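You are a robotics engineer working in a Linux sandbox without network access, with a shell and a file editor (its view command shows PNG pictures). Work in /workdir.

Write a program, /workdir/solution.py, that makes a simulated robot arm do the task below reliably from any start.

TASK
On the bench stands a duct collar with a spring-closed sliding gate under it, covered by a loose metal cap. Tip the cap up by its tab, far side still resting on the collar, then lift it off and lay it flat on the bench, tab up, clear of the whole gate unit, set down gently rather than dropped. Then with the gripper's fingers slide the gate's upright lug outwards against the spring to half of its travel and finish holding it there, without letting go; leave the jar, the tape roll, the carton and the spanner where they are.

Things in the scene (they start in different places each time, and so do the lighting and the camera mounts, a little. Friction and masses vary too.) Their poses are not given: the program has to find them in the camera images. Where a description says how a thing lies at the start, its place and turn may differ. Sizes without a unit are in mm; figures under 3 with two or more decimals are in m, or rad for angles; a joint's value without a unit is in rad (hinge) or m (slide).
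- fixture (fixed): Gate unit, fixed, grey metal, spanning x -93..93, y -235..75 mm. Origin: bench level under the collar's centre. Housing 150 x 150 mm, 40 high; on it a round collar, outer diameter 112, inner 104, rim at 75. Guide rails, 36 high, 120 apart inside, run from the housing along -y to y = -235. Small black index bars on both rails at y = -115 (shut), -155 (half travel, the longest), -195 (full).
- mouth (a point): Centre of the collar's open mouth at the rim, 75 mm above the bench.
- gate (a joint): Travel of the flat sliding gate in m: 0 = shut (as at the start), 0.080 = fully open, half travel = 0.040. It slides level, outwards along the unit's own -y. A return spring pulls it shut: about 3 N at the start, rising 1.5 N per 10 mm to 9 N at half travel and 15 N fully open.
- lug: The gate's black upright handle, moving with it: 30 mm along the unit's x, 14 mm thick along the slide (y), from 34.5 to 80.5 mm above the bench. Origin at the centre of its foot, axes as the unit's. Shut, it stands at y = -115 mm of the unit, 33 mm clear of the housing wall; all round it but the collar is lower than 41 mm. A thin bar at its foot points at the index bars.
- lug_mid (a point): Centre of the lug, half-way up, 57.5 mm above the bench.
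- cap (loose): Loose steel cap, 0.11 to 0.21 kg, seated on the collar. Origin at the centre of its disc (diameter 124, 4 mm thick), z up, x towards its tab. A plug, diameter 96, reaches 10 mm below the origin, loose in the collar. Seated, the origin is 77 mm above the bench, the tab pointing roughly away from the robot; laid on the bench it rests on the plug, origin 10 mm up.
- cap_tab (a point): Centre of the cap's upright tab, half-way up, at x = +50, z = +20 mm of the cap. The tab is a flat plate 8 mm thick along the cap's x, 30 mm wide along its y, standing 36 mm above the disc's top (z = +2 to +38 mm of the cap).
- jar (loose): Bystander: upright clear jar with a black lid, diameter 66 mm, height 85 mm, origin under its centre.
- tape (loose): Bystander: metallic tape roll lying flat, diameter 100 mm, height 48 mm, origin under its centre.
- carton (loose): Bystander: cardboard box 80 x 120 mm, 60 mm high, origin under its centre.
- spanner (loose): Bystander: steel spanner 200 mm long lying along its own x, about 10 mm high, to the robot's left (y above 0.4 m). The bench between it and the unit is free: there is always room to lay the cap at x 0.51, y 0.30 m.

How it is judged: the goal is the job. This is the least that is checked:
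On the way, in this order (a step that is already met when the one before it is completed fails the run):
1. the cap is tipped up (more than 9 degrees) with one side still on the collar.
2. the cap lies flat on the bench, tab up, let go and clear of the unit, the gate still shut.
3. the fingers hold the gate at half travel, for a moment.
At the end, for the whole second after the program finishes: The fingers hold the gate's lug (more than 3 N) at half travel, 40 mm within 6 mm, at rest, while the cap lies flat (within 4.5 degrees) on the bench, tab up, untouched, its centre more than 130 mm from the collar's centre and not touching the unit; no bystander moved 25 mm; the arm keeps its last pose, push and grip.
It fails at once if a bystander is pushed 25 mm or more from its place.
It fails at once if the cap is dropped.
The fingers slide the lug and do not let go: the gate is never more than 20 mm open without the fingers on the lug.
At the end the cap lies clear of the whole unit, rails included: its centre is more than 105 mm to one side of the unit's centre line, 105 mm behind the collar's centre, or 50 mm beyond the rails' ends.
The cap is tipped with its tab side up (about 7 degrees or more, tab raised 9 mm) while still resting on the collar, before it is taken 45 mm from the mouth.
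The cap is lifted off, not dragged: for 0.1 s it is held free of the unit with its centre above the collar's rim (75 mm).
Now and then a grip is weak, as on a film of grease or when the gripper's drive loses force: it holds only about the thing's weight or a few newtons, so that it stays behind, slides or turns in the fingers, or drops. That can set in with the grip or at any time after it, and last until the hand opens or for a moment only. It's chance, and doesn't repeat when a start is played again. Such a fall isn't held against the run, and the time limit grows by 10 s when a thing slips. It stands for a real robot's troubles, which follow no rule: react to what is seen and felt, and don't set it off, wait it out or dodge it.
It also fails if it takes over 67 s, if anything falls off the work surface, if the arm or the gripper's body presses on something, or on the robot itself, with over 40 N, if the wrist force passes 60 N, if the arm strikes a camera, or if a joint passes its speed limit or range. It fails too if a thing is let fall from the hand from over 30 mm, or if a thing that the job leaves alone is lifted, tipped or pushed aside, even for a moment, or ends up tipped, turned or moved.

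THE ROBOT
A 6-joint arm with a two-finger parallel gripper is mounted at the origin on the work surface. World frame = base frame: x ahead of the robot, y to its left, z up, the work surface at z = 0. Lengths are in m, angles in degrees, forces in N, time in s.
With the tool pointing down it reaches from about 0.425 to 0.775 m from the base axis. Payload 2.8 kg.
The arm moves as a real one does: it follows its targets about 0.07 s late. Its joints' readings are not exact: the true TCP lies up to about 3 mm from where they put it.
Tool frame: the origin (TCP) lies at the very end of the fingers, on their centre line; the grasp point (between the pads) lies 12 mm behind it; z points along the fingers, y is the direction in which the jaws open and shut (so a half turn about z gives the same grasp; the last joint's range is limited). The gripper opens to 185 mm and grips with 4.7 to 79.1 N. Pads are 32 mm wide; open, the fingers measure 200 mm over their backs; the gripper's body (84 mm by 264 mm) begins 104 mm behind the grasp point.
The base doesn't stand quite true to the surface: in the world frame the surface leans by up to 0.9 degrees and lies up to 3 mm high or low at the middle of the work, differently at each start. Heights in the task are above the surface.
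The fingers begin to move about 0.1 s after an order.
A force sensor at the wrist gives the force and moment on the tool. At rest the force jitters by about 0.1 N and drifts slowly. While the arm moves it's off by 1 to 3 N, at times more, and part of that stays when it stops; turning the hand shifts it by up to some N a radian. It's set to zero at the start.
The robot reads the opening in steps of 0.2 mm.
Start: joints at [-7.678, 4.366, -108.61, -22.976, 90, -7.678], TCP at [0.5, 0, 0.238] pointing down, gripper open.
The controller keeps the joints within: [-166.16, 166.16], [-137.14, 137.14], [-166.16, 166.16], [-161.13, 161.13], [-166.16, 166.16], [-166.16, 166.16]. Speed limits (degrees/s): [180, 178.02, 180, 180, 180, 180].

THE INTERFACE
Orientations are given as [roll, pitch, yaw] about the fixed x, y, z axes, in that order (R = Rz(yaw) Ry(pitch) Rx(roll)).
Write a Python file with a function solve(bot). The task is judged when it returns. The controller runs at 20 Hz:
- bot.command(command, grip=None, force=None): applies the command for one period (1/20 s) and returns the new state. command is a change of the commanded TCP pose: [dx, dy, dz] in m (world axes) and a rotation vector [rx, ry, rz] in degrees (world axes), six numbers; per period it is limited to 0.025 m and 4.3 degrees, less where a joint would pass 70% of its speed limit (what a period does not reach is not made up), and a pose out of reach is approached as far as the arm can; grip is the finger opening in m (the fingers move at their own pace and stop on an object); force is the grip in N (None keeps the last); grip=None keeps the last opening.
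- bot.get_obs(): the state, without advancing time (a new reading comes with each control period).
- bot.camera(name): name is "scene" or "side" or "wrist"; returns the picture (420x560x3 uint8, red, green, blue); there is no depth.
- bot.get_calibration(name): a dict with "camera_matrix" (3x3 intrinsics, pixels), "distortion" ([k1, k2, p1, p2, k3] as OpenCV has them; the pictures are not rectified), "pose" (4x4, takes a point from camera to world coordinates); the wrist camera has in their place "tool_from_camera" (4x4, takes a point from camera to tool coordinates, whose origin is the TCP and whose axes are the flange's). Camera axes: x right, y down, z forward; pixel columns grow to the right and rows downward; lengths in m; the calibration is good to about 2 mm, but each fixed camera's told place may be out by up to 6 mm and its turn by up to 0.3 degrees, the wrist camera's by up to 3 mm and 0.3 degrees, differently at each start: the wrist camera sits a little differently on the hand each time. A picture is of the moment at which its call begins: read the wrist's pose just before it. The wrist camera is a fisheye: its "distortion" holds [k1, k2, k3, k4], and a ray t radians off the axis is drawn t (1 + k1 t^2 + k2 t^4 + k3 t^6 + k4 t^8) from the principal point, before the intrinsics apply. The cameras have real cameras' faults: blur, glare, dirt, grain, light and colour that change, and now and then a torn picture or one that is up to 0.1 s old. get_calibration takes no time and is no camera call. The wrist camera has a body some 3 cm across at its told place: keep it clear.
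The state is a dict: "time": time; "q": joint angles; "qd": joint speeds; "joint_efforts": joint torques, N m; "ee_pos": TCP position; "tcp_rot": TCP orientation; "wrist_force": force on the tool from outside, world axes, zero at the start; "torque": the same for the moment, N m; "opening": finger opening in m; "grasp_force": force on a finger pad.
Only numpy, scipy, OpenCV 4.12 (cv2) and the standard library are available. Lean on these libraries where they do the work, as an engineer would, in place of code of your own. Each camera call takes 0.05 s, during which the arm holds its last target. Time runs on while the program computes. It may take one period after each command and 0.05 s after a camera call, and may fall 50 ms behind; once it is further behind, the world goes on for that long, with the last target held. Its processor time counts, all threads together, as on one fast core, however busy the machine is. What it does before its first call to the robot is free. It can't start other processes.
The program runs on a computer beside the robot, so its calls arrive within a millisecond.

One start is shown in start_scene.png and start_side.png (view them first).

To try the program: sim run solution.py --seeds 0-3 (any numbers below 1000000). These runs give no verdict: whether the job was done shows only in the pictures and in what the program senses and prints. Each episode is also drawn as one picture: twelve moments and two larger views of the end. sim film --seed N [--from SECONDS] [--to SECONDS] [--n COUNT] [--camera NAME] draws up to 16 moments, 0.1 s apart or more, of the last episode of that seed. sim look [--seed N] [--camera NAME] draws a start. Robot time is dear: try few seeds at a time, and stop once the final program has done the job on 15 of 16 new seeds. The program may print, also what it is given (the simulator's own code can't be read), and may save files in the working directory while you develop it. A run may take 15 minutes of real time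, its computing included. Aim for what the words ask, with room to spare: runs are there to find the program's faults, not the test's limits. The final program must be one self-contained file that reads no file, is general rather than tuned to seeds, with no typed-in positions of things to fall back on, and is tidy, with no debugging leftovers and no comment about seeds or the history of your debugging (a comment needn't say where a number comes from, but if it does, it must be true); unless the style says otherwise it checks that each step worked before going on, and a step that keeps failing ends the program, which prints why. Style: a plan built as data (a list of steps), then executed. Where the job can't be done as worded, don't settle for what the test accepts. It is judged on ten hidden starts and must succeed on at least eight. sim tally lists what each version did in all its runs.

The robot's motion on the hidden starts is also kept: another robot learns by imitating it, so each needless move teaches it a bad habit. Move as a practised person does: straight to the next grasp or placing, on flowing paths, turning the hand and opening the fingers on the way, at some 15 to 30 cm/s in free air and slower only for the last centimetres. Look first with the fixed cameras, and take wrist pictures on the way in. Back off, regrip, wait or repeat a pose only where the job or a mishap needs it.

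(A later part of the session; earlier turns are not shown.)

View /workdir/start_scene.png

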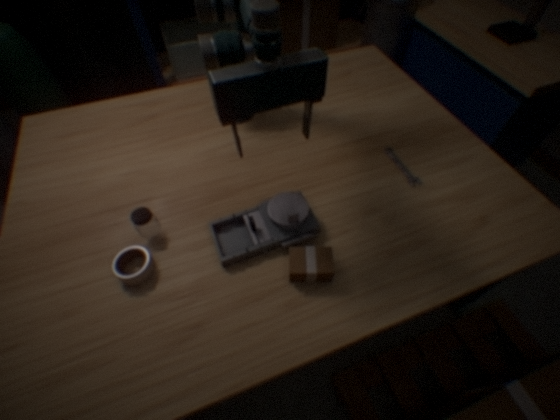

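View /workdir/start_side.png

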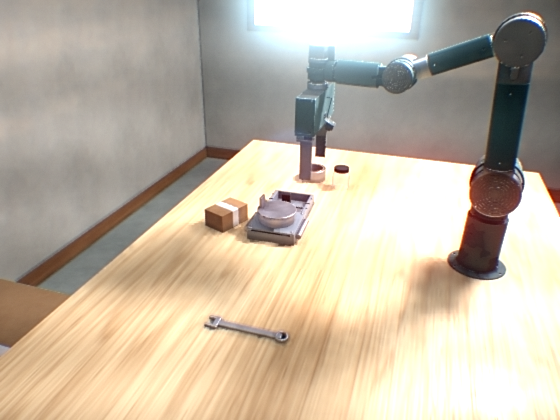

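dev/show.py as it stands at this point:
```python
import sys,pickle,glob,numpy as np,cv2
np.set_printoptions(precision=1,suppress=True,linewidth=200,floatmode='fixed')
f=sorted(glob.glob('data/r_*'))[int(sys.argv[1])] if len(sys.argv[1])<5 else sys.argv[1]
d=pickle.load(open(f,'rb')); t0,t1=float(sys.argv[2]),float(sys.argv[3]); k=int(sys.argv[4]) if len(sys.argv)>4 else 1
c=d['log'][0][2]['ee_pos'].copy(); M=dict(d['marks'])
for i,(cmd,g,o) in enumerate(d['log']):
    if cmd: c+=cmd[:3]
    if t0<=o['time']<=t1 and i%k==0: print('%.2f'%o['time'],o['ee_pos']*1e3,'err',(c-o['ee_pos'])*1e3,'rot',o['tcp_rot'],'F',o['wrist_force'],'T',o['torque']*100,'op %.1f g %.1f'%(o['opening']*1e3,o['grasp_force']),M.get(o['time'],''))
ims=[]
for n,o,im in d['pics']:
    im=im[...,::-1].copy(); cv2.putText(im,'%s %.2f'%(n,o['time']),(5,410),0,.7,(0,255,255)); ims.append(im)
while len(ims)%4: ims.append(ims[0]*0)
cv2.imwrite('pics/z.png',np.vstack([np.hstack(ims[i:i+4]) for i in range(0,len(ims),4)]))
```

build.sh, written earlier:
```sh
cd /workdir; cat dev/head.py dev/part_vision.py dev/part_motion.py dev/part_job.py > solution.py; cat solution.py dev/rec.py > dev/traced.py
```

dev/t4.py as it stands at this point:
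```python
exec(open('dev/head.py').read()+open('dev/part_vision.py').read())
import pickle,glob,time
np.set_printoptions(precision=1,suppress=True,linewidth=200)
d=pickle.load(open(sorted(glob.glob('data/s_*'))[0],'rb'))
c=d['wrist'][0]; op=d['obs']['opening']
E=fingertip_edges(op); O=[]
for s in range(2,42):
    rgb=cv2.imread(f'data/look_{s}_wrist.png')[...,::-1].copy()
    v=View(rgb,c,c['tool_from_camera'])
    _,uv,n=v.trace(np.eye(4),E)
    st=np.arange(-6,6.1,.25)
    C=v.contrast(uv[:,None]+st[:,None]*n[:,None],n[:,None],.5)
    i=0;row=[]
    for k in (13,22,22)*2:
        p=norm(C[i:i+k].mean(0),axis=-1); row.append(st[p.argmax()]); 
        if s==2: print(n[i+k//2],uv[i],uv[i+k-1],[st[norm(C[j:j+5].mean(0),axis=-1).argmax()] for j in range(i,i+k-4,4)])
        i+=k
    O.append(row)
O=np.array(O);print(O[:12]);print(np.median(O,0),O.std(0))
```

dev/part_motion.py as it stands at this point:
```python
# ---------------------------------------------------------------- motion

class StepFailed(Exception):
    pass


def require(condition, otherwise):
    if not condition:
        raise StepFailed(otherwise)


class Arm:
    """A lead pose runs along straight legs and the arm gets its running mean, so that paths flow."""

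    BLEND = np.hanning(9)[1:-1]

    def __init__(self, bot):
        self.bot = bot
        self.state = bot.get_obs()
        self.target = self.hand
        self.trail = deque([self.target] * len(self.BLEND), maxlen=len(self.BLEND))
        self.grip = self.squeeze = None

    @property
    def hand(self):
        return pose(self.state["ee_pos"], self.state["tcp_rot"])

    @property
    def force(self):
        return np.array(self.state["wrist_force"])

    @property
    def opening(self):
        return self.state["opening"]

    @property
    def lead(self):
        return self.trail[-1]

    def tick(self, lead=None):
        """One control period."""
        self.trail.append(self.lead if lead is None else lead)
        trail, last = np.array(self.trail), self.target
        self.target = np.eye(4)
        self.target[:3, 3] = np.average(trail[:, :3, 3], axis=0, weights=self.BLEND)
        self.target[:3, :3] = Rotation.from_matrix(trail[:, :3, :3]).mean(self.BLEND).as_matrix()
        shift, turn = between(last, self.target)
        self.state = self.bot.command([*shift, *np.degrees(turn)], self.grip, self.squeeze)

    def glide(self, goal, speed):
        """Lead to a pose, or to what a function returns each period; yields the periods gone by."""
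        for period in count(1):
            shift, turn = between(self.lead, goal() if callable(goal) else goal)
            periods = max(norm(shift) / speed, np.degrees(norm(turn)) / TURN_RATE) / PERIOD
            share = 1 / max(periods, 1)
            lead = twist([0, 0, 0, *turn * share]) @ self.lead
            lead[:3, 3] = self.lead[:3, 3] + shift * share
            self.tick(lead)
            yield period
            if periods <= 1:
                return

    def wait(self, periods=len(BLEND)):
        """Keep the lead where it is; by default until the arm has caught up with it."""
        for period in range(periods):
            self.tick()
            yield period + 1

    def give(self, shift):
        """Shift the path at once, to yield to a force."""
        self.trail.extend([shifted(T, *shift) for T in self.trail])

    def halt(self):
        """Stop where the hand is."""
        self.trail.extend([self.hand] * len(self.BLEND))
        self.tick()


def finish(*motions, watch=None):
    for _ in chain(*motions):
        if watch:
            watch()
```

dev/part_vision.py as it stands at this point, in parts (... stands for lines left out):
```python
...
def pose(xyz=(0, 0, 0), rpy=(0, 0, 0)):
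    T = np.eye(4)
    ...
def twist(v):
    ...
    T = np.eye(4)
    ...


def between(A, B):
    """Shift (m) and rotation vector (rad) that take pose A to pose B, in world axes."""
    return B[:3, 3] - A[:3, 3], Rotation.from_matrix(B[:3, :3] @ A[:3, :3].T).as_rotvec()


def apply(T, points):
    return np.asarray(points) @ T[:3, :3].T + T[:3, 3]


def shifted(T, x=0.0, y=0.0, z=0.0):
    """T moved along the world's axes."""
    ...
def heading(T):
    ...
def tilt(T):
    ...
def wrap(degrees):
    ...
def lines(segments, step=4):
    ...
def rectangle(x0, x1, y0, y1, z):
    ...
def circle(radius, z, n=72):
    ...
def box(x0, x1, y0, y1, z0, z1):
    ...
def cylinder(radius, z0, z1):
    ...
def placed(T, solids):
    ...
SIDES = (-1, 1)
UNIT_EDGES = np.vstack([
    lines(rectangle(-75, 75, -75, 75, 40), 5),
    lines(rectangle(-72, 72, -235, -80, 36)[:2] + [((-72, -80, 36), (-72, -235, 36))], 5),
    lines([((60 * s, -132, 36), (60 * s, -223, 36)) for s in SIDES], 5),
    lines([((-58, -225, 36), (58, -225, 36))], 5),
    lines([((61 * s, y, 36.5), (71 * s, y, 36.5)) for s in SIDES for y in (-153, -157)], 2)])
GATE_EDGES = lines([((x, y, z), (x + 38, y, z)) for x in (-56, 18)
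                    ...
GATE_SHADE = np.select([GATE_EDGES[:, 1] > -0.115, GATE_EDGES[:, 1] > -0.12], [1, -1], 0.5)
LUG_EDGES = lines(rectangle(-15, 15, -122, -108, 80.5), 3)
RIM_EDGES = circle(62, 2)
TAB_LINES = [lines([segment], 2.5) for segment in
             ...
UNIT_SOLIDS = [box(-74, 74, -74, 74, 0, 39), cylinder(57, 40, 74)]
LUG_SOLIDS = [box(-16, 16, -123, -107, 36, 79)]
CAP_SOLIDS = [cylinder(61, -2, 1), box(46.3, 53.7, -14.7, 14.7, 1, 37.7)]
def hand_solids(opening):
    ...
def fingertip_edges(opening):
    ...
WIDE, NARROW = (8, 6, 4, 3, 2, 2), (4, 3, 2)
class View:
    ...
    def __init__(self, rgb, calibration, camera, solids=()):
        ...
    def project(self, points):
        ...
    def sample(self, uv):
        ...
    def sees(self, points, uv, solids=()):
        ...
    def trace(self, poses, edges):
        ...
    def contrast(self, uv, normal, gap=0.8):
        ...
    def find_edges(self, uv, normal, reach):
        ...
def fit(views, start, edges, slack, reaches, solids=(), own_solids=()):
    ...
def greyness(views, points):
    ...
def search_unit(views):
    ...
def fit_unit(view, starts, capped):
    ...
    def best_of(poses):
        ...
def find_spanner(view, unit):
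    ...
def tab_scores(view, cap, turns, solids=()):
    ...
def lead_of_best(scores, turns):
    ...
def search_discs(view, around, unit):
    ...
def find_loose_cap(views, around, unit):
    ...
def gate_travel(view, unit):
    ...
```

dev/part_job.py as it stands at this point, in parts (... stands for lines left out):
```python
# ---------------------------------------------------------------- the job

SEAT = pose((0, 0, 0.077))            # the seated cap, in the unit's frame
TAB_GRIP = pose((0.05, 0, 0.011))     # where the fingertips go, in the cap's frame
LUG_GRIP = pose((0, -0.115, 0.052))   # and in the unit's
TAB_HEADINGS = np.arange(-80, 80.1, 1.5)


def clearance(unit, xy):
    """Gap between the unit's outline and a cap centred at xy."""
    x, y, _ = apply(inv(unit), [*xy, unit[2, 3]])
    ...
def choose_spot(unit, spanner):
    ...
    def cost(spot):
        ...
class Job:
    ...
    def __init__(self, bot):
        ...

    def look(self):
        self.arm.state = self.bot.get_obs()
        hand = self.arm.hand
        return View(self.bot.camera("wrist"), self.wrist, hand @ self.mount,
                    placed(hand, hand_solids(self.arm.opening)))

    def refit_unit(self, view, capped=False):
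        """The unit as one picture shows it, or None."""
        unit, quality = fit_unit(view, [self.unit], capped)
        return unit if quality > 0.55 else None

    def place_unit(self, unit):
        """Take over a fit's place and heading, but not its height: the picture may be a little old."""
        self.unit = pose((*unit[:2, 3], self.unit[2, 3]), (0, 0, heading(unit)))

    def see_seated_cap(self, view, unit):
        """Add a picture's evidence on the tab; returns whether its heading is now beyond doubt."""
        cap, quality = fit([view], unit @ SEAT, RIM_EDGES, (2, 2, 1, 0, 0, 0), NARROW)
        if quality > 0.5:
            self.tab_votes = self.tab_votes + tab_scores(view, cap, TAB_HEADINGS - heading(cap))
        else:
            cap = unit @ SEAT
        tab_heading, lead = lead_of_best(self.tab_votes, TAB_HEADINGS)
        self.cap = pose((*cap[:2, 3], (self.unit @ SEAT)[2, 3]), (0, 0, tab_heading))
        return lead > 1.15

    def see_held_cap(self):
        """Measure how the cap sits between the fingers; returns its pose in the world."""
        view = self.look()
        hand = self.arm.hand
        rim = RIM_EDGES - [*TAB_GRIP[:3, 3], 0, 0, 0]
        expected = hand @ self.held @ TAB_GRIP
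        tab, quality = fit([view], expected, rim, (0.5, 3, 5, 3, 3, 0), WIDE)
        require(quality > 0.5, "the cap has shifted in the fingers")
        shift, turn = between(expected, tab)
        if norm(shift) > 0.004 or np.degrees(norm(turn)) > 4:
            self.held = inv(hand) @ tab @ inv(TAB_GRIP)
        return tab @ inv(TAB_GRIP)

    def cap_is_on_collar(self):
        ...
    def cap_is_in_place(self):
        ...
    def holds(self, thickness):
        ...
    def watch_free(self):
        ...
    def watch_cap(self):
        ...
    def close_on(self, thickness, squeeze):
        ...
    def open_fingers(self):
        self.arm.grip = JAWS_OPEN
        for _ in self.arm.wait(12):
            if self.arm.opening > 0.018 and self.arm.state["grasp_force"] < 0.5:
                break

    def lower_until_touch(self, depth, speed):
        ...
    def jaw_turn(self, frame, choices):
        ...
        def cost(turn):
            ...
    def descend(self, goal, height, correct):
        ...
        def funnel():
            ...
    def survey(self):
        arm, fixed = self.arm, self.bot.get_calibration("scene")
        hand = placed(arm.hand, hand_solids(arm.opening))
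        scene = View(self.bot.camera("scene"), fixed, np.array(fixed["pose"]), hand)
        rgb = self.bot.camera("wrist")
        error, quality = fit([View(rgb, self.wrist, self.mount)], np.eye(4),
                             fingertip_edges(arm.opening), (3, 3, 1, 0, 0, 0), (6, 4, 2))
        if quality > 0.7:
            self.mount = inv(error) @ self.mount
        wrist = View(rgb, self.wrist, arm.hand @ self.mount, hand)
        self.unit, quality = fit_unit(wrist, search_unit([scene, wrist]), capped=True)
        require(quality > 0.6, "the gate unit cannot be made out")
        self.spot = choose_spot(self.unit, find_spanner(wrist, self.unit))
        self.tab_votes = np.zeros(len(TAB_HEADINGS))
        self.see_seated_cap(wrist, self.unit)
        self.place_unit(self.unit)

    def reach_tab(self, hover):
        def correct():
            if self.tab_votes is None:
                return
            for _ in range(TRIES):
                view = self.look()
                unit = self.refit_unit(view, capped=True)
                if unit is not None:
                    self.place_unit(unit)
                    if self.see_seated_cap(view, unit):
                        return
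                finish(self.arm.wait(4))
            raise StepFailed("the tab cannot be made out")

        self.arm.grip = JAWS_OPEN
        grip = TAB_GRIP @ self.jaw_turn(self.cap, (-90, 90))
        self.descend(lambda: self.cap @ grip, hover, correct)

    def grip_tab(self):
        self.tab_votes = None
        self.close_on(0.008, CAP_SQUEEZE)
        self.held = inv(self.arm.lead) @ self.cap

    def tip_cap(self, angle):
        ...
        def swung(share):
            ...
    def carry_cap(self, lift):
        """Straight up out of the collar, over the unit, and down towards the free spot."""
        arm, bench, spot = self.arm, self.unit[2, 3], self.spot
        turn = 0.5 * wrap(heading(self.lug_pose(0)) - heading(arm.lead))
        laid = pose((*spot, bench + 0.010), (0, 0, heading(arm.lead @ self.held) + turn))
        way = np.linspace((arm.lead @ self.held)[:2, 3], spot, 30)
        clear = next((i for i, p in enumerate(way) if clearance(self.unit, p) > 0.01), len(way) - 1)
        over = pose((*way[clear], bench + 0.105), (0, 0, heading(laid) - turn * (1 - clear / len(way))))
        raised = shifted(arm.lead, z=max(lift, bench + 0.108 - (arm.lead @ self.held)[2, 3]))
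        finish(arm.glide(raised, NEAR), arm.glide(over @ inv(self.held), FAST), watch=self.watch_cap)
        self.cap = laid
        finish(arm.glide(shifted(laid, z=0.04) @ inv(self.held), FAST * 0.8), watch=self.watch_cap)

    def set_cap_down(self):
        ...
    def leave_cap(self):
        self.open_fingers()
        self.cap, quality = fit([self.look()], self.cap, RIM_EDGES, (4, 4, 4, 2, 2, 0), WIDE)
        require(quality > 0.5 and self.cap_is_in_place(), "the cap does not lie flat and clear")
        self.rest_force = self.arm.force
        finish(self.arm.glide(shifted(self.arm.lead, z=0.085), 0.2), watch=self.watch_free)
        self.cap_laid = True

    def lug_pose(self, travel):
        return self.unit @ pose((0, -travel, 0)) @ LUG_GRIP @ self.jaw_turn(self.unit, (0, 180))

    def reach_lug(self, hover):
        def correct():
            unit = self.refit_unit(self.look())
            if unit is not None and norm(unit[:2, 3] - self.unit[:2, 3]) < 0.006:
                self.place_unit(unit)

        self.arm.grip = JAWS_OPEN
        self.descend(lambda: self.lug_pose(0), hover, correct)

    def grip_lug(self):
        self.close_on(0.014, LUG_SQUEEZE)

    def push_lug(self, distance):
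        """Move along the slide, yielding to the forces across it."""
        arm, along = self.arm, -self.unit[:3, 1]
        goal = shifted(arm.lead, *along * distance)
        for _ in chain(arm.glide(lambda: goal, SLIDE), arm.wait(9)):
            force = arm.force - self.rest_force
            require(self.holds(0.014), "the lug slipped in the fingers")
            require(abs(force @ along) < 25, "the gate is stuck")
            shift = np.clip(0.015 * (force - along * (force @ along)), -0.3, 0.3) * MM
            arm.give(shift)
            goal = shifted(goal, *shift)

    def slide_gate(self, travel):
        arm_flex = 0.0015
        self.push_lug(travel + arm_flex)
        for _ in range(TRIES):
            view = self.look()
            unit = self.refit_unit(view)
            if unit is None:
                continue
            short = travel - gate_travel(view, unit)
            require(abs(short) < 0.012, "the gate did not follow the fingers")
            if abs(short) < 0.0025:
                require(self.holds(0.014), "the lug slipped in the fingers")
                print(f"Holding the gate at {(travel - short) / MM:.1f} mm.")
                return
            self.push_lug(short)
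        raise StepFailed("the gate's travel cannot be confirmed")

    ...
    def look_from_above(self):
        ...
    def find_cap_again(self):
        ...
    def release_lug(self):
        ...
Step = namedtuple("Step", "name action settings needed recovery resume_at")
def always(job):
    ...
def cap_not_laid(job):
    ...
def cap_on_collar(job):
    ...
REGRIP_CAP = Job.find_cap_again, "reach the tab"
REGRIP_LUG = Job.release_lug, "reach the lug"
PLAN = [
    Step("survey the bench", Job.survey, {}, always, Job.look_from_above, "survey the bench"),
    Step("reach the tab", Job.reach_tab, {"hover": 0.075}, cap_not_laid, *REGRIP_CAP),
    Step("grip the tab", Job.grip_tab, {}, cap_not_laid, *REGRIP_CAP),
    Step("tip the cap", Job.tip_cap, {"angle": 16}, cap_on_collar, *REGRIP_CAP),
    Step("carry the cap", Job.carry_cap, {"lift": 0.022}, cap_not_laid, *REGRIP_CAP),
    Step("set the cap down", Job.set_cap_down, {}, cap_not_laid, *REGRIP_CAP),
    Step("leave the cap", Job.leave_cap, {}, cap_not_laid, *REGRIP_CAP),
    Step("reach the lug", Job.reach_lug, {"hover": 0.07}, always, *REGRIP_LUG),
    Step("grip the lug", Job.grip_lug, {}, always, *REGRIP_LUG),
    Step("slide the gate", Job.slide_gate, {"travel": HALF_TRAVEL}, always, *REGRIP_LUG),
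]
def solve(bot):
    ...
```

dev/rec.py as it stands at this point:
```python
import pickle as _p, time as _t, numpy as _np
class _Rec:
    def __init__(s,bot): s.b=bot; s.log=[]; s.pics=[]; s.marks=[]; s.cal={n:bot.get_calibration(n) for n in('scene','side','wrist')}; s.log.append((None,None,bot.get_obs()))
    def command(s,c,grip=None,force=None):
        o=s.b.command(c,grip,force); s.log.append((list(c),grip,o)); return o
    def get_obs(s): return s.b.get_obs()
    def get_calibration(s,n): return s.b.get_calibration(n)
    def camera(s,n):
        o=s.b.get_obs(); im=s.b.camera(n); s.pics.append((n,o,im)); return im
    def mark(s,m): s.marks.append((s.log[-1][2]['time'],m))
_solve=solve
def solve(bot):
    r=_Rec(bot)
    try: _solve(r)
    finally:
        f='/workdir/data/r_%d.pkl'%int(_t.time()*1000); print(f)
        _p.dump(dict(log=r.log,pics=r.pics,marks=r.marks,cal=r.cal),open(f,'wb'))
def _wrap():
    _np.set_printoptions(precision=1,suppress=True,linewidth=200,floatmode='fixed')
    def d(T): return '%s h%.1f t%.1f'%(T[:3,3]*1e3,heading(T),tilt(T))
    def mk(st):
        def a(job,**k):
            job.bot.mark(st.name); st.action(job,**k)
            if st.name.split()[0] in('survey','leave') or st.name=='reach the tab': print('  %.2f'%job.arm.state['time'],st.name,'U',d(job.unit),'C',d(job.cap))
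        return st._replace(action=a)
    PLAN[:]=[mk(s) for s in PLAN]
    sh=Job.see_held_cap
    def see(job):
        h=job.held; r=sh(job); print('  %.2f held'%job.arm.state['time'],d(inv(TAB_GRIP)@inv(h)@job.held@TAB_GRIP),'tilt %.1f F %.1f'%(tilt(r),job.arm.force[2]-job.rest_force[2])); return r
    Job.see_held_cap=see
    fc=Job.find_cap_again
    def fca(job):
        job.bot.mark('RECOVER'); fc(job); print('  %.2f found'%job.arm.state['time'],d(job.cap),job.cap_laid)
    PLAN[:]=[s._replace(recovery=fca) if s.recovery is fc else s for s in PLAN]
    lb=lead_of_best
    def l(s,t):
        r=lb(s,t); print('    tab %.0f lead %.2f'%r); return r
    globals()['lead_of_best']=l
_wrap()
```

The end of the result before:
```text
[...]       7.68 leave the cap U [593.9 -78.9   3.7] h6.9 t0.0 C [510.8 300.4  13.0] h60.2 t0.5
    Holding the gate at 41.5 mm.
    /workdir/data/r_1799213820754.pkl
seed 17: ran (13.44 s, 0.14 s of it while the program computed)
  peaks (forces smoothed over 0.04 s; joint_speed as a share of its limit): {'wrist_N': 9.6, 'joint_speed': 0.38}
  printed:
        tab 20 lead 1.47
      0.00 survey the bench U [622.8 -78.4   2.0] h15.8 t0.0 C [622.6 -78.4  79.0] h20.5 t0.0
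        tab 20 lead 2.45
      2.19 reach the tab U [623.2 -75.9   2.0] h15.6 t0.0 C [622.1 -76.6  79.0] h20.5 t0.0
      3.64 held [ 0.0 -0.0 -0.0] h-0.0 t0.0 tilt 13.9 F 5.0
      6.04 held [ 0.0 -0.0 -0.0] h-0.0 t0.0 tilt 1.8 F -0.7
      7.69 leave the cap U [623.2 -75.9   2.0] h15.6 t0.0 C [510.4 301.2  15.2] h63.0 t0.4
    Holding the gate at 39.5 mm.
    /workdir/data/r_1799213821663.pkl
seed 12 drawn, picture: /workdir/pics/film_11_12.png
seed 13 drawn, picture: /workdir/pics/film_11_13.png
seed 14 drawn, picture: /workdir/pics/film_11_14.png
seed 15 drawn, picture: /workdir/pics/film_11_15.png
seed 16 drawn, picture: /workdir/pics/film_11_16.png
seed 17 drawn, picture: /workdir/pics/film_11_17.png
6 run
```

```bash
cd /workdir; cat > dev/summ.py <<'E'
import sys,pickle,glob,numpy as np
np.set_printoptions(precision=1,suppress=True,linewidth=220,floatmode='fixed')
for f in sorted(glob.glob('data/r_*'))[-int(sys.argv[1]):]:
    d=pickle.load(open(f,'rb')); L=[o for _,_,o in d['log']]; t=np.array([o['time'] for o in L]); F=np.array([o['wrist_force'] for o in L])
    M=d['marks']+[(99,'')]; print(f,end=' ')
    tip=[]
    for (a,n),(b,_) in zip(M,M[1:]):
        k=(t>a)&(t<=b)
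        if k.any(): print('%s %.0f'%(n.split()[0],np.linalg.norm(F[k],axis=1).max()),end=', ')
        if n.startswith('tip') and k.any(): tip.append(F[k,2])
    print()
    for x in tip: print('    tip Fz',x)
E
python3 dev/summ.py 6;  python3 dev/show.py data/r_1799213812153.pkl 8.6 10.2 | cut -c1-170
```

```text
data/r_1799213812153.pkl reach 2, grip 3, tip 5, carry 4, set 11, leave 9, reach 3, grip 1, slide 33, 
    tip Fz [1.6 1.3 1.7 2.4 2.8 3.1 3.2 3.4 3.5 3.6 3.4 3.7 4.2 3.8 4.4 4.0 3.9 3.6 4.3 4.1 4.4 4.2]
data/r_1799213812677.pkl reach 2, grip 2, tip 4, carry 4, set 5, leave 5, reach 5, grip 26, slide 20, 
    tip Fz [-0.8 -0.3  0.5  1.9  2.5  3.6  3.2  3.3  3.7  3.9  3.9  4.1  3.9  4.1  4.1  4.1  3.1  3.4  2.7  2.8  2.9  2.9]
data/r_1799213812813.pkl reach 2, grip 3, tip 5, carry 5, set 12, leave 8, reach 5, grip 3, slide 11, 
    tip Fz [0.9 0.8 0.7 1.8 3.1 3.2 4.0 4.6 4.4 4.7 4.6 4.9 4.7 4.5 4.6 4.3 3.5 2.8 3.4 3.6 3.9 4.2]
data/r_1799213812876.pkl reach 2, grip 3, tip 5, carry 5, set 10, leave 6, reach 3, grip 2, slide 20, 
    tip Fz [ 0.8  0.0 -1.3 -1.3 -1.1  2.8  4.2  4.8  5.2  4.9  4.9  4.6  4.3  3.8  3.8  3.5  3.3  3.4  4.3  4.6  4.6  4.8]
data/r_1799213820754.pkl reach 2, grip 2, tip 5, carry 5, set 4, leave 4, reach 4, grip 2, slide 12, 
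    tip Fz [ 0.2 -0.5  0.6  1.3  1.6  1.9  1.7  2.3  2.9  3.6  3.5  3.5  3.9  3.5  4.0  3.7  3.8  3.8  4.4  4.5  4.6  4.4]
data/r_1799213821663.pkl reach 2, grip 2, tip 5, carry 4, set 10, leave 8, reach 4, grip 5, slide 9, 
    tip Fz [-0.3 -2.0 -1.3  0.8  0.7  1.6  2.1  2.3  2.8  2.9  3.1  3.2  3.8  3.7  3.7  3.8  4.4  4.4  4.3  4.5  4.8  5.0]
8.60 [569.2  15.0  57.2] err [-0.3 -1.8 -2.8] rot [-179.9   -0.0   -0.9] F [ 0.3  0.5 -1.0] T [ 0.1  0.2 -0.8] op 42.1 g 0.0 grip the lug
8.65 [568.9  14.8  54.8] err [-0.1 -1.5 -1.0] rot [-179.9    0.0   -0.9] F [ 0.4  0.2 -0.7] T [1.2 1.8 0.0] op 42.1 g 0.0 
8.70 [569.0  14.5  54.0] err [-0.1 -1.3 -0.2] rot [-179.9    0.0   -1.0] F [ 0.3 -0.2 -0.5] T [-1.6  1.4  0.5] op 42.1 g 0.0 
8.75 [569.3  14.2  54.2] err [-0.5 -1.0 -0.4] rot [-180.0   -0.1   -1.0] F [ 0.4 -0.2  0.8] T [ 0.5 -1.7  0.3] op 38.0 g 0.0 
8.80 [569.5  14.1  54.3] err [-0.6 -0.8 -0.6] rot [-180.0   -0.1   -1.0] F [0.1 0.0 0.2] T [-0.5  0.6 -0.2] op 30.3 g 0.0 
8.85 [569.5  13.9  54.3] err [-0.7 -0.6 -0.6] rot [-180.0   -0.1   -1.0] F [0.4 0.1 0.2] T [-0.6 -0.3 -0.0] op 21.7 g 0.0 
8.90 [569.5  13.8  54.3] err [-0.7 -0.5 -0.6] rot [-180.0   -0.1   -1.0] F [ 0.0 -0.0  0.3] T [ 5.3  5.5 36.7] op 14.0 g 22.6 slide the gate
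8.95 [569.5  13.8  54.3] err [-0.7 -0.6 -0.6] rot [-180.0   -0.1   -1.0] F [-0.2  0.8  0.3] T [20.7  6.8 36.6] op 14.0 g 22.0 
9.00 [569.5  13.7  54.3] err [-0.7 -1.1 -0.6] rot [-179.9   -0.1   -1.0] F [-0.4  2.2  0.7] T [55.0 13.3 37.1] op 14.0 g 22.0 
9.05 [569.5  13.6  54.3] err [-0.7 -2.1 -0.5] rot [-179.9   -0.1   -1.1] F [1.1 4.2 1.1] T [ 90.7 -14.8  38.8] op 14.0 g 22.0 
9.10 [569.5  12.9  54.3] err [-0.7 -3.2 -0.5] rot [-179.9   -0.1   -1.1] F [0.6 4.3 1.7] T [96.9 -8.5 45.4] op 14.0 g 22.0 
9.15 [569.5  11.3  54.3] err [-0.8 -4.2 -0.5] rot [-179.9   -0.1   -1.1] F [-0.4  4.4  3.9] T [105.5  20.3  38.0] op 14.0 g 22.0 
9.20 [569.5   9.0  54.3] err [-0.8 -4.8 -0.4] rot [-179.9   -0.1   -1.0] F [-2.3  5.2  6.6] T [113.7  63.1  36.9] op 14.0 g 22.0 
9.25 [569.4   6.1  54.2] err [-0.9 -4.9 -0.3] rot [-179.9   -0.1   -1.1] F [-3.9  5.3 10.0] T [121.4 108.1  37.5] op 14.0 g 22.0 
9.30 [569.4   3.1  54.3] err [-0.9 -4.8 -0.2] rot [-179.9   -0.1   -1.1] F [-0.6  5.4  5.5] T [129.9  23.3  39.3] op 14.0 g 22.0 
9.35 [569.3   0.0  54.3] err [-1.0 -4.8 -0.1] rot [-179.9   -0.1   -1.1] F [3.5 5.9 1.3] T [139.3 -77.8  40.0] op 14.0 g 22.0 
9.40 [569.3  -3.0  54.3] err [-0.9 -4.8 -0.1] rot [-179.9   -0.1   -1.1] F [3.6 6.7 1.1] T [149.1 -82.5  40.9] op 14.0 g 22.0 
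9.45 [569.3  -5.9  54.2] err [-0.9 -4.8 -0.0] rot [-179.9   -0.1   -1.1] F [3.7 7.1 1.0] T [160.7 -80.5  40.4] op 14.0 g 22.0 
9.50 [569.2  -8.9  54.2] err [-0.9 -4.9 -0.0] rot [-179.9   -0.1   -1.1] F [ 5.2  7.1 -0.8] T [ 170.3 -111.4   38.3] op 14.0 g 22.0 
9.55 [569.2 -11.8  54.2] err [-0.8 -5.0 -0.0] rot [-179.9   -0.1   -1.1] F [ 7.9  7.5 -3.1] T [ 179.8 -170.3   39.5] op 14.0 g 22.0 
9.60 [569.2 -14.6  54.2] err [-0.7 -5.1 -0.1] rot [-179.9   -0.1   -1.1] F [10.6  8.1 -5.1] T [ 182.6 -240.6   35.7] op 14.0 g 22.0 
9.65 [569.1 -17.3  54.2] err [-0.6 -5.3 -0.1] rot [-179.9   -0.1   -1.0] F [13.8  8.6 -8.2] T [ 187.4 -312.5   33.1] op 14.0 g 22.0 
9.70 [569.1 -19.9  54.2] err [-0.4 -5.1 -0.3] rot [-179.8   -0.1   -1.0] F [ 18.3   8.5 -11.6] T [ 188.6 -414.4   31.7] op 14.0 g 22.0 
9.75 [569.0 -22.2  54.2] err [-0.1 -4.5 -0.5] rot [-179.8   -0.1   -1.0] F [ 22.3   8.8 -15.1] T [ 187.1 -518.8   30.8] op 14.0 g 22.0 
9.80 [569.0 -24.0  54.2] err [ 0.2 -3.8 -0.7] rot [-179.8   -0.1   -1.0] F [ 26.0   8.8 -17.8] T [ 183.0 -604.5   30.7] op 14.0 g 22.0 
9.85 [569.0 -25.1  54.2] err [ 0.5 -3.1 -0.9] rot [-179.8   -0.2   -1.1] F [ 22.0   9.0 -12.8] T [ 186.2 -501.3   30.3] op 14.0 g 22.0 
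9.90 [569.0 -25.7  54.2] err [ 0.8 -2.5 -1.1] rot [-179.8   -0.2   -1.1] F [10.2  9.4 -1.7] T [ 194.3 -212.9   33.3] op 14.0 g 22.0 
9.95 [569.1 -25.9  54.1] err [ 0.9 -2.4 -1.1] rot [-179.8   -0.2   -1.0] F [3.9 9.6 3.9] T [197.1 -60.7  34.3] op 14.0 g 22.0 
10.00 [569.1 -25.9  54.2] err [ 0.9 -2.4 -1.0] rot [-179.8   -0.2   -1.0] F [2.8 9.6 4.2] T [198.3 -34.9  33.7] op 14.0 g 22.0 
10.05 [569.1 -25.9  54.1] err [ 1.0 -2.4 -1.0] rot [-179.8   -0.2   -1.0] F [2.5 9.5 4.0] T [198.6 -24.9  35.3] op 14.0 g 22.0
```

```bash
cd /workdir; python3 dev/show.py data/r_1799213812677.pkl 8.3 9.0 | cut -c1-170; python3 - <<'E'
exec(open('dev/ed.py').read())
edit('dev/head.py','25, 22','25, 14')
edit('dev/part_motion.py',
'''        self.grip = self.squeeze = None
''','''        self.grip = self.squeeze = None
        self.past = deque([(self.state["time"], self.hand)], maxlen=6)
''',
'''self.grip, self.squeeze)

''','''self.grip, self.squeeze)
        self.past.append((self.state["time"], self.hand))

    def hand_at(self, time):
        """Where the hand was a moment ago."""
        times, poses = zip(*self.past)
        index = np.interp(time, times, range(len(times)))
        earlier, later = poses[int(index)], poses[int(np.ceil(index))]
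        return part_way(earlier, later, index % 1)

''',
'''            share = 1 / max(periods, 1)
            lead = twist([0, 0, 0, *turn * share]) @ self.lead
            lead[:3, 3] = self.lead[:3, 3] + shift * share
            self.tick(lead)
''','''            self.tick(part_way(self.lead, T, 1 / max(periods, 1)))
''',
'''            shift, turn = between(self.lead, goal() if callable(goal) else goal)
''','''            T = goal() if callable(goal) else goal
            shift, turn = between(self.lead, T)
''')
edit('dev/part_vision.py','def apply(','''def part_way(A, B, share):
    shift, turn = between(A, B)
    T = twist([0, 0, 0, *turn * share]) @ A
    T[:3, 3] = A[:3, 3] + shift * share
    return T


def apply(''')
edit('dev/part_job.py',
('    def refit_unit','    def see_seated'),'''    def see_unit(self, capped):
        """Take a picture and refine the unit's pose from it; returns the picture and its fit, if good.

        A picture can be up to 0.1 s old: it is given the age that agrees best with what is known.
        """
        view = self.look()
        unit, quality = fit_unit(view, [self.unit], capped)
        if quality < 0.55:
            return view, None

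        def mismatch(lag):
            shift, turn = between(lag @ unit, self.unit)
            return np.hypot(norm(shift), 0.12 * turn[2])

        lags = [self.arm.hand_at(self.arm.state["time"] - age) @ inv(self.arm.hand)
                for age in np.linspace(0, 0.1, 9)]
        lag = min(lags, key=mismatch)
        view.camera = lag @ view.camera
        view.solids = [(to_solid @ inv(lag), solid) for to_solid, solid in view.solids]
        unit = lag @ unit
        self.unit = pose((*unit[:2, 3], (unit[2, 3] + self.unit[2, 3]) / 2), (0, 0, heading(unit)))
        return view, unit

''',
'''        self.place_unit(self.unit)
''','''        self.unit = pose(self.unit[:3, 3], (0, 0, heading(self.unit)))
''',
('                view = self.look()\n                unit = self.refit_unit(view, capped=True)','                finish(self.arm.wait(4))'),'''                view, unit = self.see_unit(capped=True)
                if unit is not None and self.see_seated_cap(view, unit):
                    return
''',
('        def correct():\n            unit = self.refit','    def grip_lug'),'''        self.arm.grip = JAWS_OPEN
        self.descend(self.lug_pose, hover, lambda: self.see_unit(capped=False))

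''',
'''    def lug_pose(self, travel):
        return self.unit @ pose((0, -travel, 0)) @ LUG_GRIP''','''    def lug_pose(self):
        return self.unit @ LUG_GRIP''',
'self.lug_pose(0)','self.lug_pose()',
"LUG_GRIP = pose((0, -0.115, 0.052))   # and in the unit's","LUG_GRIP = pose((0, -0.1165, 0.052))  # in the unit's: a little outwards, so as not to force the gate's stop",
('    def push_lug','            if unit is None:\n                continue'),'''    def push_lug(self, distance):
        arm, along = self.arm, -self.unit[:3, 1]
        for _ in chain(arm.glide(shifted(arm.lead, *along * distance), SLIDE), arm.wait(9)):
            require(self.holds(0.014), "the lug slipped in the fingers")
            require(norm(arm.force - self.rest_force) < 45, "the gate is stuck")

    def slide_gate(self, travel):
        self.push_lug(travel)
        for _ in range(TRIES):
            view, unit = self.see_unit(capped=False)
''')
edit('dev/rec.py',"    lb=lead_of_best","""    su=Job.see_unit
    def seeu(job,capped):
        u=job.unit; r=su(job,capped); print('    %.2f unit'%job.arm.state['time'],None if r[1] is None else d(inv(u)@r[1]),'lag',(r[0].camera-job.arm.hand@job.mount)[:3,3]*1e3); return r
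    Job.see_unit=seeu
    lb=lead_of_best""")
E
sh dev/build.sh; sim run dev/traced.py --seeds 13,15,16,27,29,8 | grep -v drawn;python3 dev/summ.py 6 | grep -v "tip Fz"
```

```text
8.33 [459.0  31.9  65.5] err [-1.3 -1.1 -8.3] rot [-179.9   -0.2  -18.3] F [-0.4 -0.1 -0.5] T [ 1.0  0.3 -1.7] op 42.1 g 0.0 
8.38 [458.2  31.9  60.2] err [-0.7 -1.1 -6.1] rot [-180.0   -0.1  -18.4] F [-0.2 -0.3 -0.8] T [ 0.3  0.2 -2.2] op 42.1 g 0.0 
8.43 [457.6  32.0  56.1] err [-0.1 -1.1 -3.6] rot [-180.0   -0.0  -18.5] F [-0.3 -0.4 -0.8] T [ 1.5  0.8 -1.0] op 42.1 g 0.0 grip the lug
8.48 [457.3  32.0  53.7] err [ 0.1 -1.2 -1.8] rot [-180.0    0.0  -18.5] F [ 0.3 -0.4 -0.5] T [ 0.8  2.1 -0.9] op 42.1 g 0.0 
8.53 [457.4  32.0  52.8] err [ 0.0 -1.2 -1.0] rot [-180.0   -0.0  -18.5] F [ 0.1 -0.1 -0.3] T [-0.6  1.5 -0.8] op 42.1 g 0.0 
8.58 [457.8  32.0  52.9] err [-0.4 -1.1 -1.1] rot [-180.0   -0.1  -18.6] F [ 0.0 -0.1  0.3] T [-0.2 -1.8 -0.4] op 38.0 g 0.0 
8.63 [458.1  31.9  53.1] err [-0.7 -1.1 -1.3] rot [-180.0   -0.1  -18.6] F [0.3 0.2 0.5] T [ 1.3 -1.2 -0.2] op 30.3 g 0.0 
8.68 [458.1  31.9  53.2] err [-0.7 -1.1 -1.4] rot [-180.0   -0.2  -18.6] F [ 0.1 -0.2  0.4] T [ 1.1 -0.8 -0.5] op 21.7 g 0.0 
8.73 [457.7  29.9  53.0] err [-0.3  1.0 -1.2] rot [179.7  -0.2 -18.6] F [-18.2  -4.4  18.3] T [-52.7 426.4  -0.4] op 14.0 g 22.5 slide the gate
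8.78 [457.6  29.9  53.0] err [-0.3  0.9 -1.2] rot [179.7  -0.2 -18.6] F [-12.0  -4.1  15.0] T [-73.2 281.1   3.2] op 14.0 g 21.9 
8.83 [457.6  29.9  53.0] err [-0.6  0.5 -1.0] rot [179.7  -0.2 -18.6] F [-12.6  -3.4  15.5] T [-64.5 294.8   3.2] op 14.0 g 21.9 
8.88 [457.6  29.9  53.0] err [-1.1 -0.5 -0.8] rot [179.8  -0.2 -18.7] F [-9.6 -1.7 16.9] T [-27.1 229.5   9.0] op 14.0 g 21.9 
8.93 [457.6  29.8  53.0] err [-1.8 -2.2 -0.6] rot [179.9  -0.2 -18.7] F [-2.0  1.6  8.8] T [52.2 51.4 20.7] op 14.0 g 21.8 
8.98 [457.3  29.2  53.1] err [-2.3 -3.9 -0.5] rot [-180.0   -0.2  -18.7] F [ 6.7  2.7 -2.9] T [  58.9 -155.4   12.7] op 14.0 g 21.8 
seed 13: ran (11.34 s, 0.14 s of it while the program computed)
  peaks (forces smoothed over 0.04 s; joint_speed as a share of its limit): {'wrist_N': 24.48, 'joint_speed': 0.42}
  printed:
        tab -23 lead 1.94
      0.00 survey the bench U [571.1 127.1   1.8] h-0.9 t0.0 C [570.6 128.3  78.8] h-23.0 t0.0
        1.44 unit [-0.2  1.9  1.1] h0.1 t0.2 lag [0.0 0.0 0.0]
        tab -23 lead 2.27
      2.14 reach the tab U [570.9 129.0   2.3] h-0.8 t0.0 C [569.7 130.1  79.3] h-23.0 t0.0
      3.59 held [0.0 0.0 0.0] h0.0 t0.0 tilt 14.6 F 4.3
      4.94 held [0.0 0.0 0.0] h0.0 t0.0 tilt 1.1 F -3.4
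      6.69 leave the cap U [570.9 129.0   2.3] h-0.8 t0.0 C [510.1 299.4  12.8] h-56.9 t0.6
        7.89 unit [-0.7  0.1  0.3] h-0.0 t0.2 lag [-1.2  5.2  1.4]
        9.99 unit [ 0.1 -0.6 -1.5] h-0.1 t0.1 lag [ 0.0 -0.0  0.0]
    Holding the gate at 39.5 mm.
    /workdir/data/r_1799213929185.pkl
seed 15: ran (11.23 s, 0.13 s of it while the program computed)
  peaks (forces smoothed over 0.04 s; joint_speed as a share of its limit): {'wrist_N': 18.03, 'joint_speed': 0.45}
  printed:
        tab -26 lead 2.14
      0.00 survey the bench U [494.2 139.1  -0.2] h-18.6 t0.0 C [493.5 138.3  76.8] h-26.0 t0.0
        1.38 unit [-0.2 -0.7 -0.4] h-0.1 t0.2 lag [-0.1 -1.8  1.6]
        tab -26 lead 1.96
      2.08 reach the tab U [493.8 138.5  -0.4] h-18.6 t0.0 C [494.0 138.0  76.6] h-26.0 t0.0
      3.53 held [ 0.0 -0.0  0.0] h0.0 t0.0 tilt 15.4 F 2.7
      4.88 held [ 0.0 -0.0  0.0] h0.0 t0.0 tilt 0.5 F -2.9
      6.58 leave the cap U [493.8 138.5  -0.4] h-18.6 t0.0 C [531.1 300.2  11.8] h-67.3 t0.8
        7.78 unit [0.1 1.3 0.1] h-0.0 t0.4 lag [-0.0 -0.0 -0.0]
        9.88 unit [-0.1 -0.0 -0.4] h0.1 t0.3 lag [-0.0 -0.0  0.0]
    Holding the gate at 38.0 mm.
    /workdir/data/r_1799213929163.pkl
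seed 16: ran (13.63 s, 0.13 s of it while the program computed)
  peaks (forces smoothed over 0.04 s; joint_speed as a share of its limit): {'wrist_N': 11.22, 'joint_speed': 0.38}
  printed:
        tab 26 lead 1.60
      0.00 survey the bench U [589.0 -80.5   3.7] h9.1 t0.0 C [589.3 -80.1  80.7] h26.5 t0.0
        1.38 unit [1.5 2.1 0.9] h-0.4 t0.2 lag [-2.3  3.0  5.6]
        tab 25 lead 1.79
      2.08 reach the tab U [590.1 -78.2   4.2] h8.7 t0.0 C [590.0 -78.8  81.2] h25.0 t0.0
      3.53 held [0.0 0.0 0.0] h0.0 t0.0 tilt 14.1 F 4.1
      5.88 held [0.0 0.0 0.0] h0.0 t0.0 tilt 0.7 F -1.4
      7.88 leave the cap U [590.1 -78.2   4.2] h8.7 t0.0 C [510.1 300.7  11.9] h61.9 t0.4
        10.18 unit [-0.0 -0.3  0.8] h0.3 t0.3 lag [-0.1  0.9  1.0]
        12.28 unit [-0.2 -0.2 -0.9] h0.1 t0.3 lag [-0.0  0.0  0.0]
    Holding the gate at 39.0 mm.
    /workdir/data/r_1799213930193.pkl
seed 27: ran (12.94 s, 0.24 s of it while the program computed)
  peaks (forces smoothed over 0.04 s; joint_speed as a share of its limit): {'wrist_N': 28.24, 'joint_speed': 0.45}
  printed:
        tab -32 lead 2.26
      0.00 survey the bench U [451.4 -31.8   0.9] h-17.7 t0.0 C [450.7 -31.4  77.9] h-32.0 t0.0
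        1.44 unit [-1.2  0.4 -0.2] h-0.3 t0.1 lag [0.2 0.1 1.0]
        tab -32 lead 2.04
      2.14 reach the tab U [450.4 -31.0   0.8] h-18.0 t0.0 C [450.5 -30.7  77.8] h-32.0 t0.0
      3.59 held [0.0 0.0 0.0] h-0.0 t0.0 tilt 15.0 F 4.4
      5.49 held [0.0 0.0 0.0] h-0.0 t0.0 tilt 1.0 F -2.3
      7.09 leave the cap U [450.4 -31.0   0.8] h-18.0 t0.0 C [510.9 299.6  14.2] h-70.0 t0.5
        8.89 unit [-0.3  0.5 -0.4] h-0.0 t0.1 lag [0.3 1.3 0.4]
        10.99 unit [-0.2 -0.8 -0.7] h0.1 t0.2 lag [-0.0 -0.0  0.0]
        11.59 unit [-0.0 -0.1 -0.3] h0.0 t0.2 lag [ 0.0 -0.0  0.0]
    Holding the gate at 40.0 mm.
    /workdir/data/r_1799213930932.pkl
seed 29: ran (13.22 s, 0.12 s of it while the program computed)
  peaks (forces smoothed over 0.04 s; joint_speed as a share of its limit): {'wrist_N': 18.14, 'joint_speed': 0.45}
  printed:
        tab -80 lead 0.00
      0.00 survey the bench U [439.9 -10.7   3.6] h-9.7 t0.0 C [439.8 -10.6  80.6] h-80.0 t0.0
        0.87 unit [-5.8  1.3  1.4] h-0.5 t0.8 lag [1.5 1.4 3.4]
        tab -16 lead 1.97
      2.72 reach the tab U [434.3  -8.4   4.3] h-10.2 t0.0 C [433.4  -7.4  81.3] h-15.5 t0.0
      4.17 held [ 0.0 -0.0 -0.0] h-0.0 t0.0 tilt 15.6 F 4.4
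      5.97 held [ 0.0 -0.0 -0.0] h-0.0 t0.0 tilt 1.7 F -1.9
      8.02 leave the cap U [434.3  -8.4   4.3] h-10.2 t0.0 C [509.4 299.8   6.9] h-57.8 t0.6
        9.77 unit [-2.5  0.2 -3.6] h0.7 t0.8 lag [1.8 5.9 1.3]
        11.87 unit [ 0.7 -1.8  1.0] h-0.4 t0.1 lag [-0.0 -0.0  0.0]
    Holding the gate at 37.5 mm.
    /workdir/data/r_1799213937690.pkl
seed 8: ran (12.37 s, 0.12 s of it while the program computed)
  peaks (forces smoothed over 0.04 s; joint_speed as a share of its limit): {'wrist_N': 18.72, 'joint_speed': 0.45}
  printed:
        tab 6 lead 1.55
      0.00 survey the bench U [538.1  81.6   0.2] h12.9 t0.0 C [538.9  82.1  77.2] h5.5 t0.0
        1.68 unit [-0.6  2.6  0.3] h0.1 t0.2 lag [-0.1 -0.3  0.9]
        tab 6 lead 1.61
      2.38 reach the tab U [536.9  84.0   0.3] h12.9 t0.0 C [537.4  83.7  77.3] h5.5 t0.0
      3.83 held [ 0.0 -0.0  0.0] h-0.0 t0.0 tilt 15.6 F 3.7
      5.47 held [ 0.0 -0.0  0.0] h-0.0 t0.0 tilt 0.4 F -2.0
      7.28 leave the cap U [536.9  84.0   0.3] h12.9 t0.0 C [509.1 301.5  10.5] h54.2 t0.4
        8.93 unit [ 1.5  0.2 -0.7] h-0.2 t0.1 lag [-0.3  2.2  0.8]
        11.03 unit [-0.3 -1.4 -0.1] h0.2 t0.3 lag [-0.0 -0.0 -0.0]
    Holding the gate at 37.5 mm.
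    /workdir/data/r_1799213937359.pkl
6 run
data/r_1799213929163.pkl reach 2, grip 2, tip 4, carry 4, set 8, leave 5, reach 5, grip 3, slide 21, 
data/r_1799213929185.pkl reach 2, grip 3, tip 5, carry 4, set 8, leave 7, reach 3, grip 1, slide 25, 
data/r_1799213930193.pkl reach 2, grip 2, tip 5, carry 5, set 10, leave 9, reach 4, grip 3, slide 13, 
data/r_1799213930932.pkl reach 2, grip 2, tip 5, carry 5, set 7, leave 5, reach 5, grip 8, slide 28, 
data/r_1799213937359.pkl reach 4, grip 6, tip 8, carry 5, set 11, leave 9, reach 5, grip 2, slide 19, 
data/r_1799213937690.pkl reach 4, grip 6, tip 6, carry 6, set 8, leave 6, reach 4, grip 4, slide 20,
```

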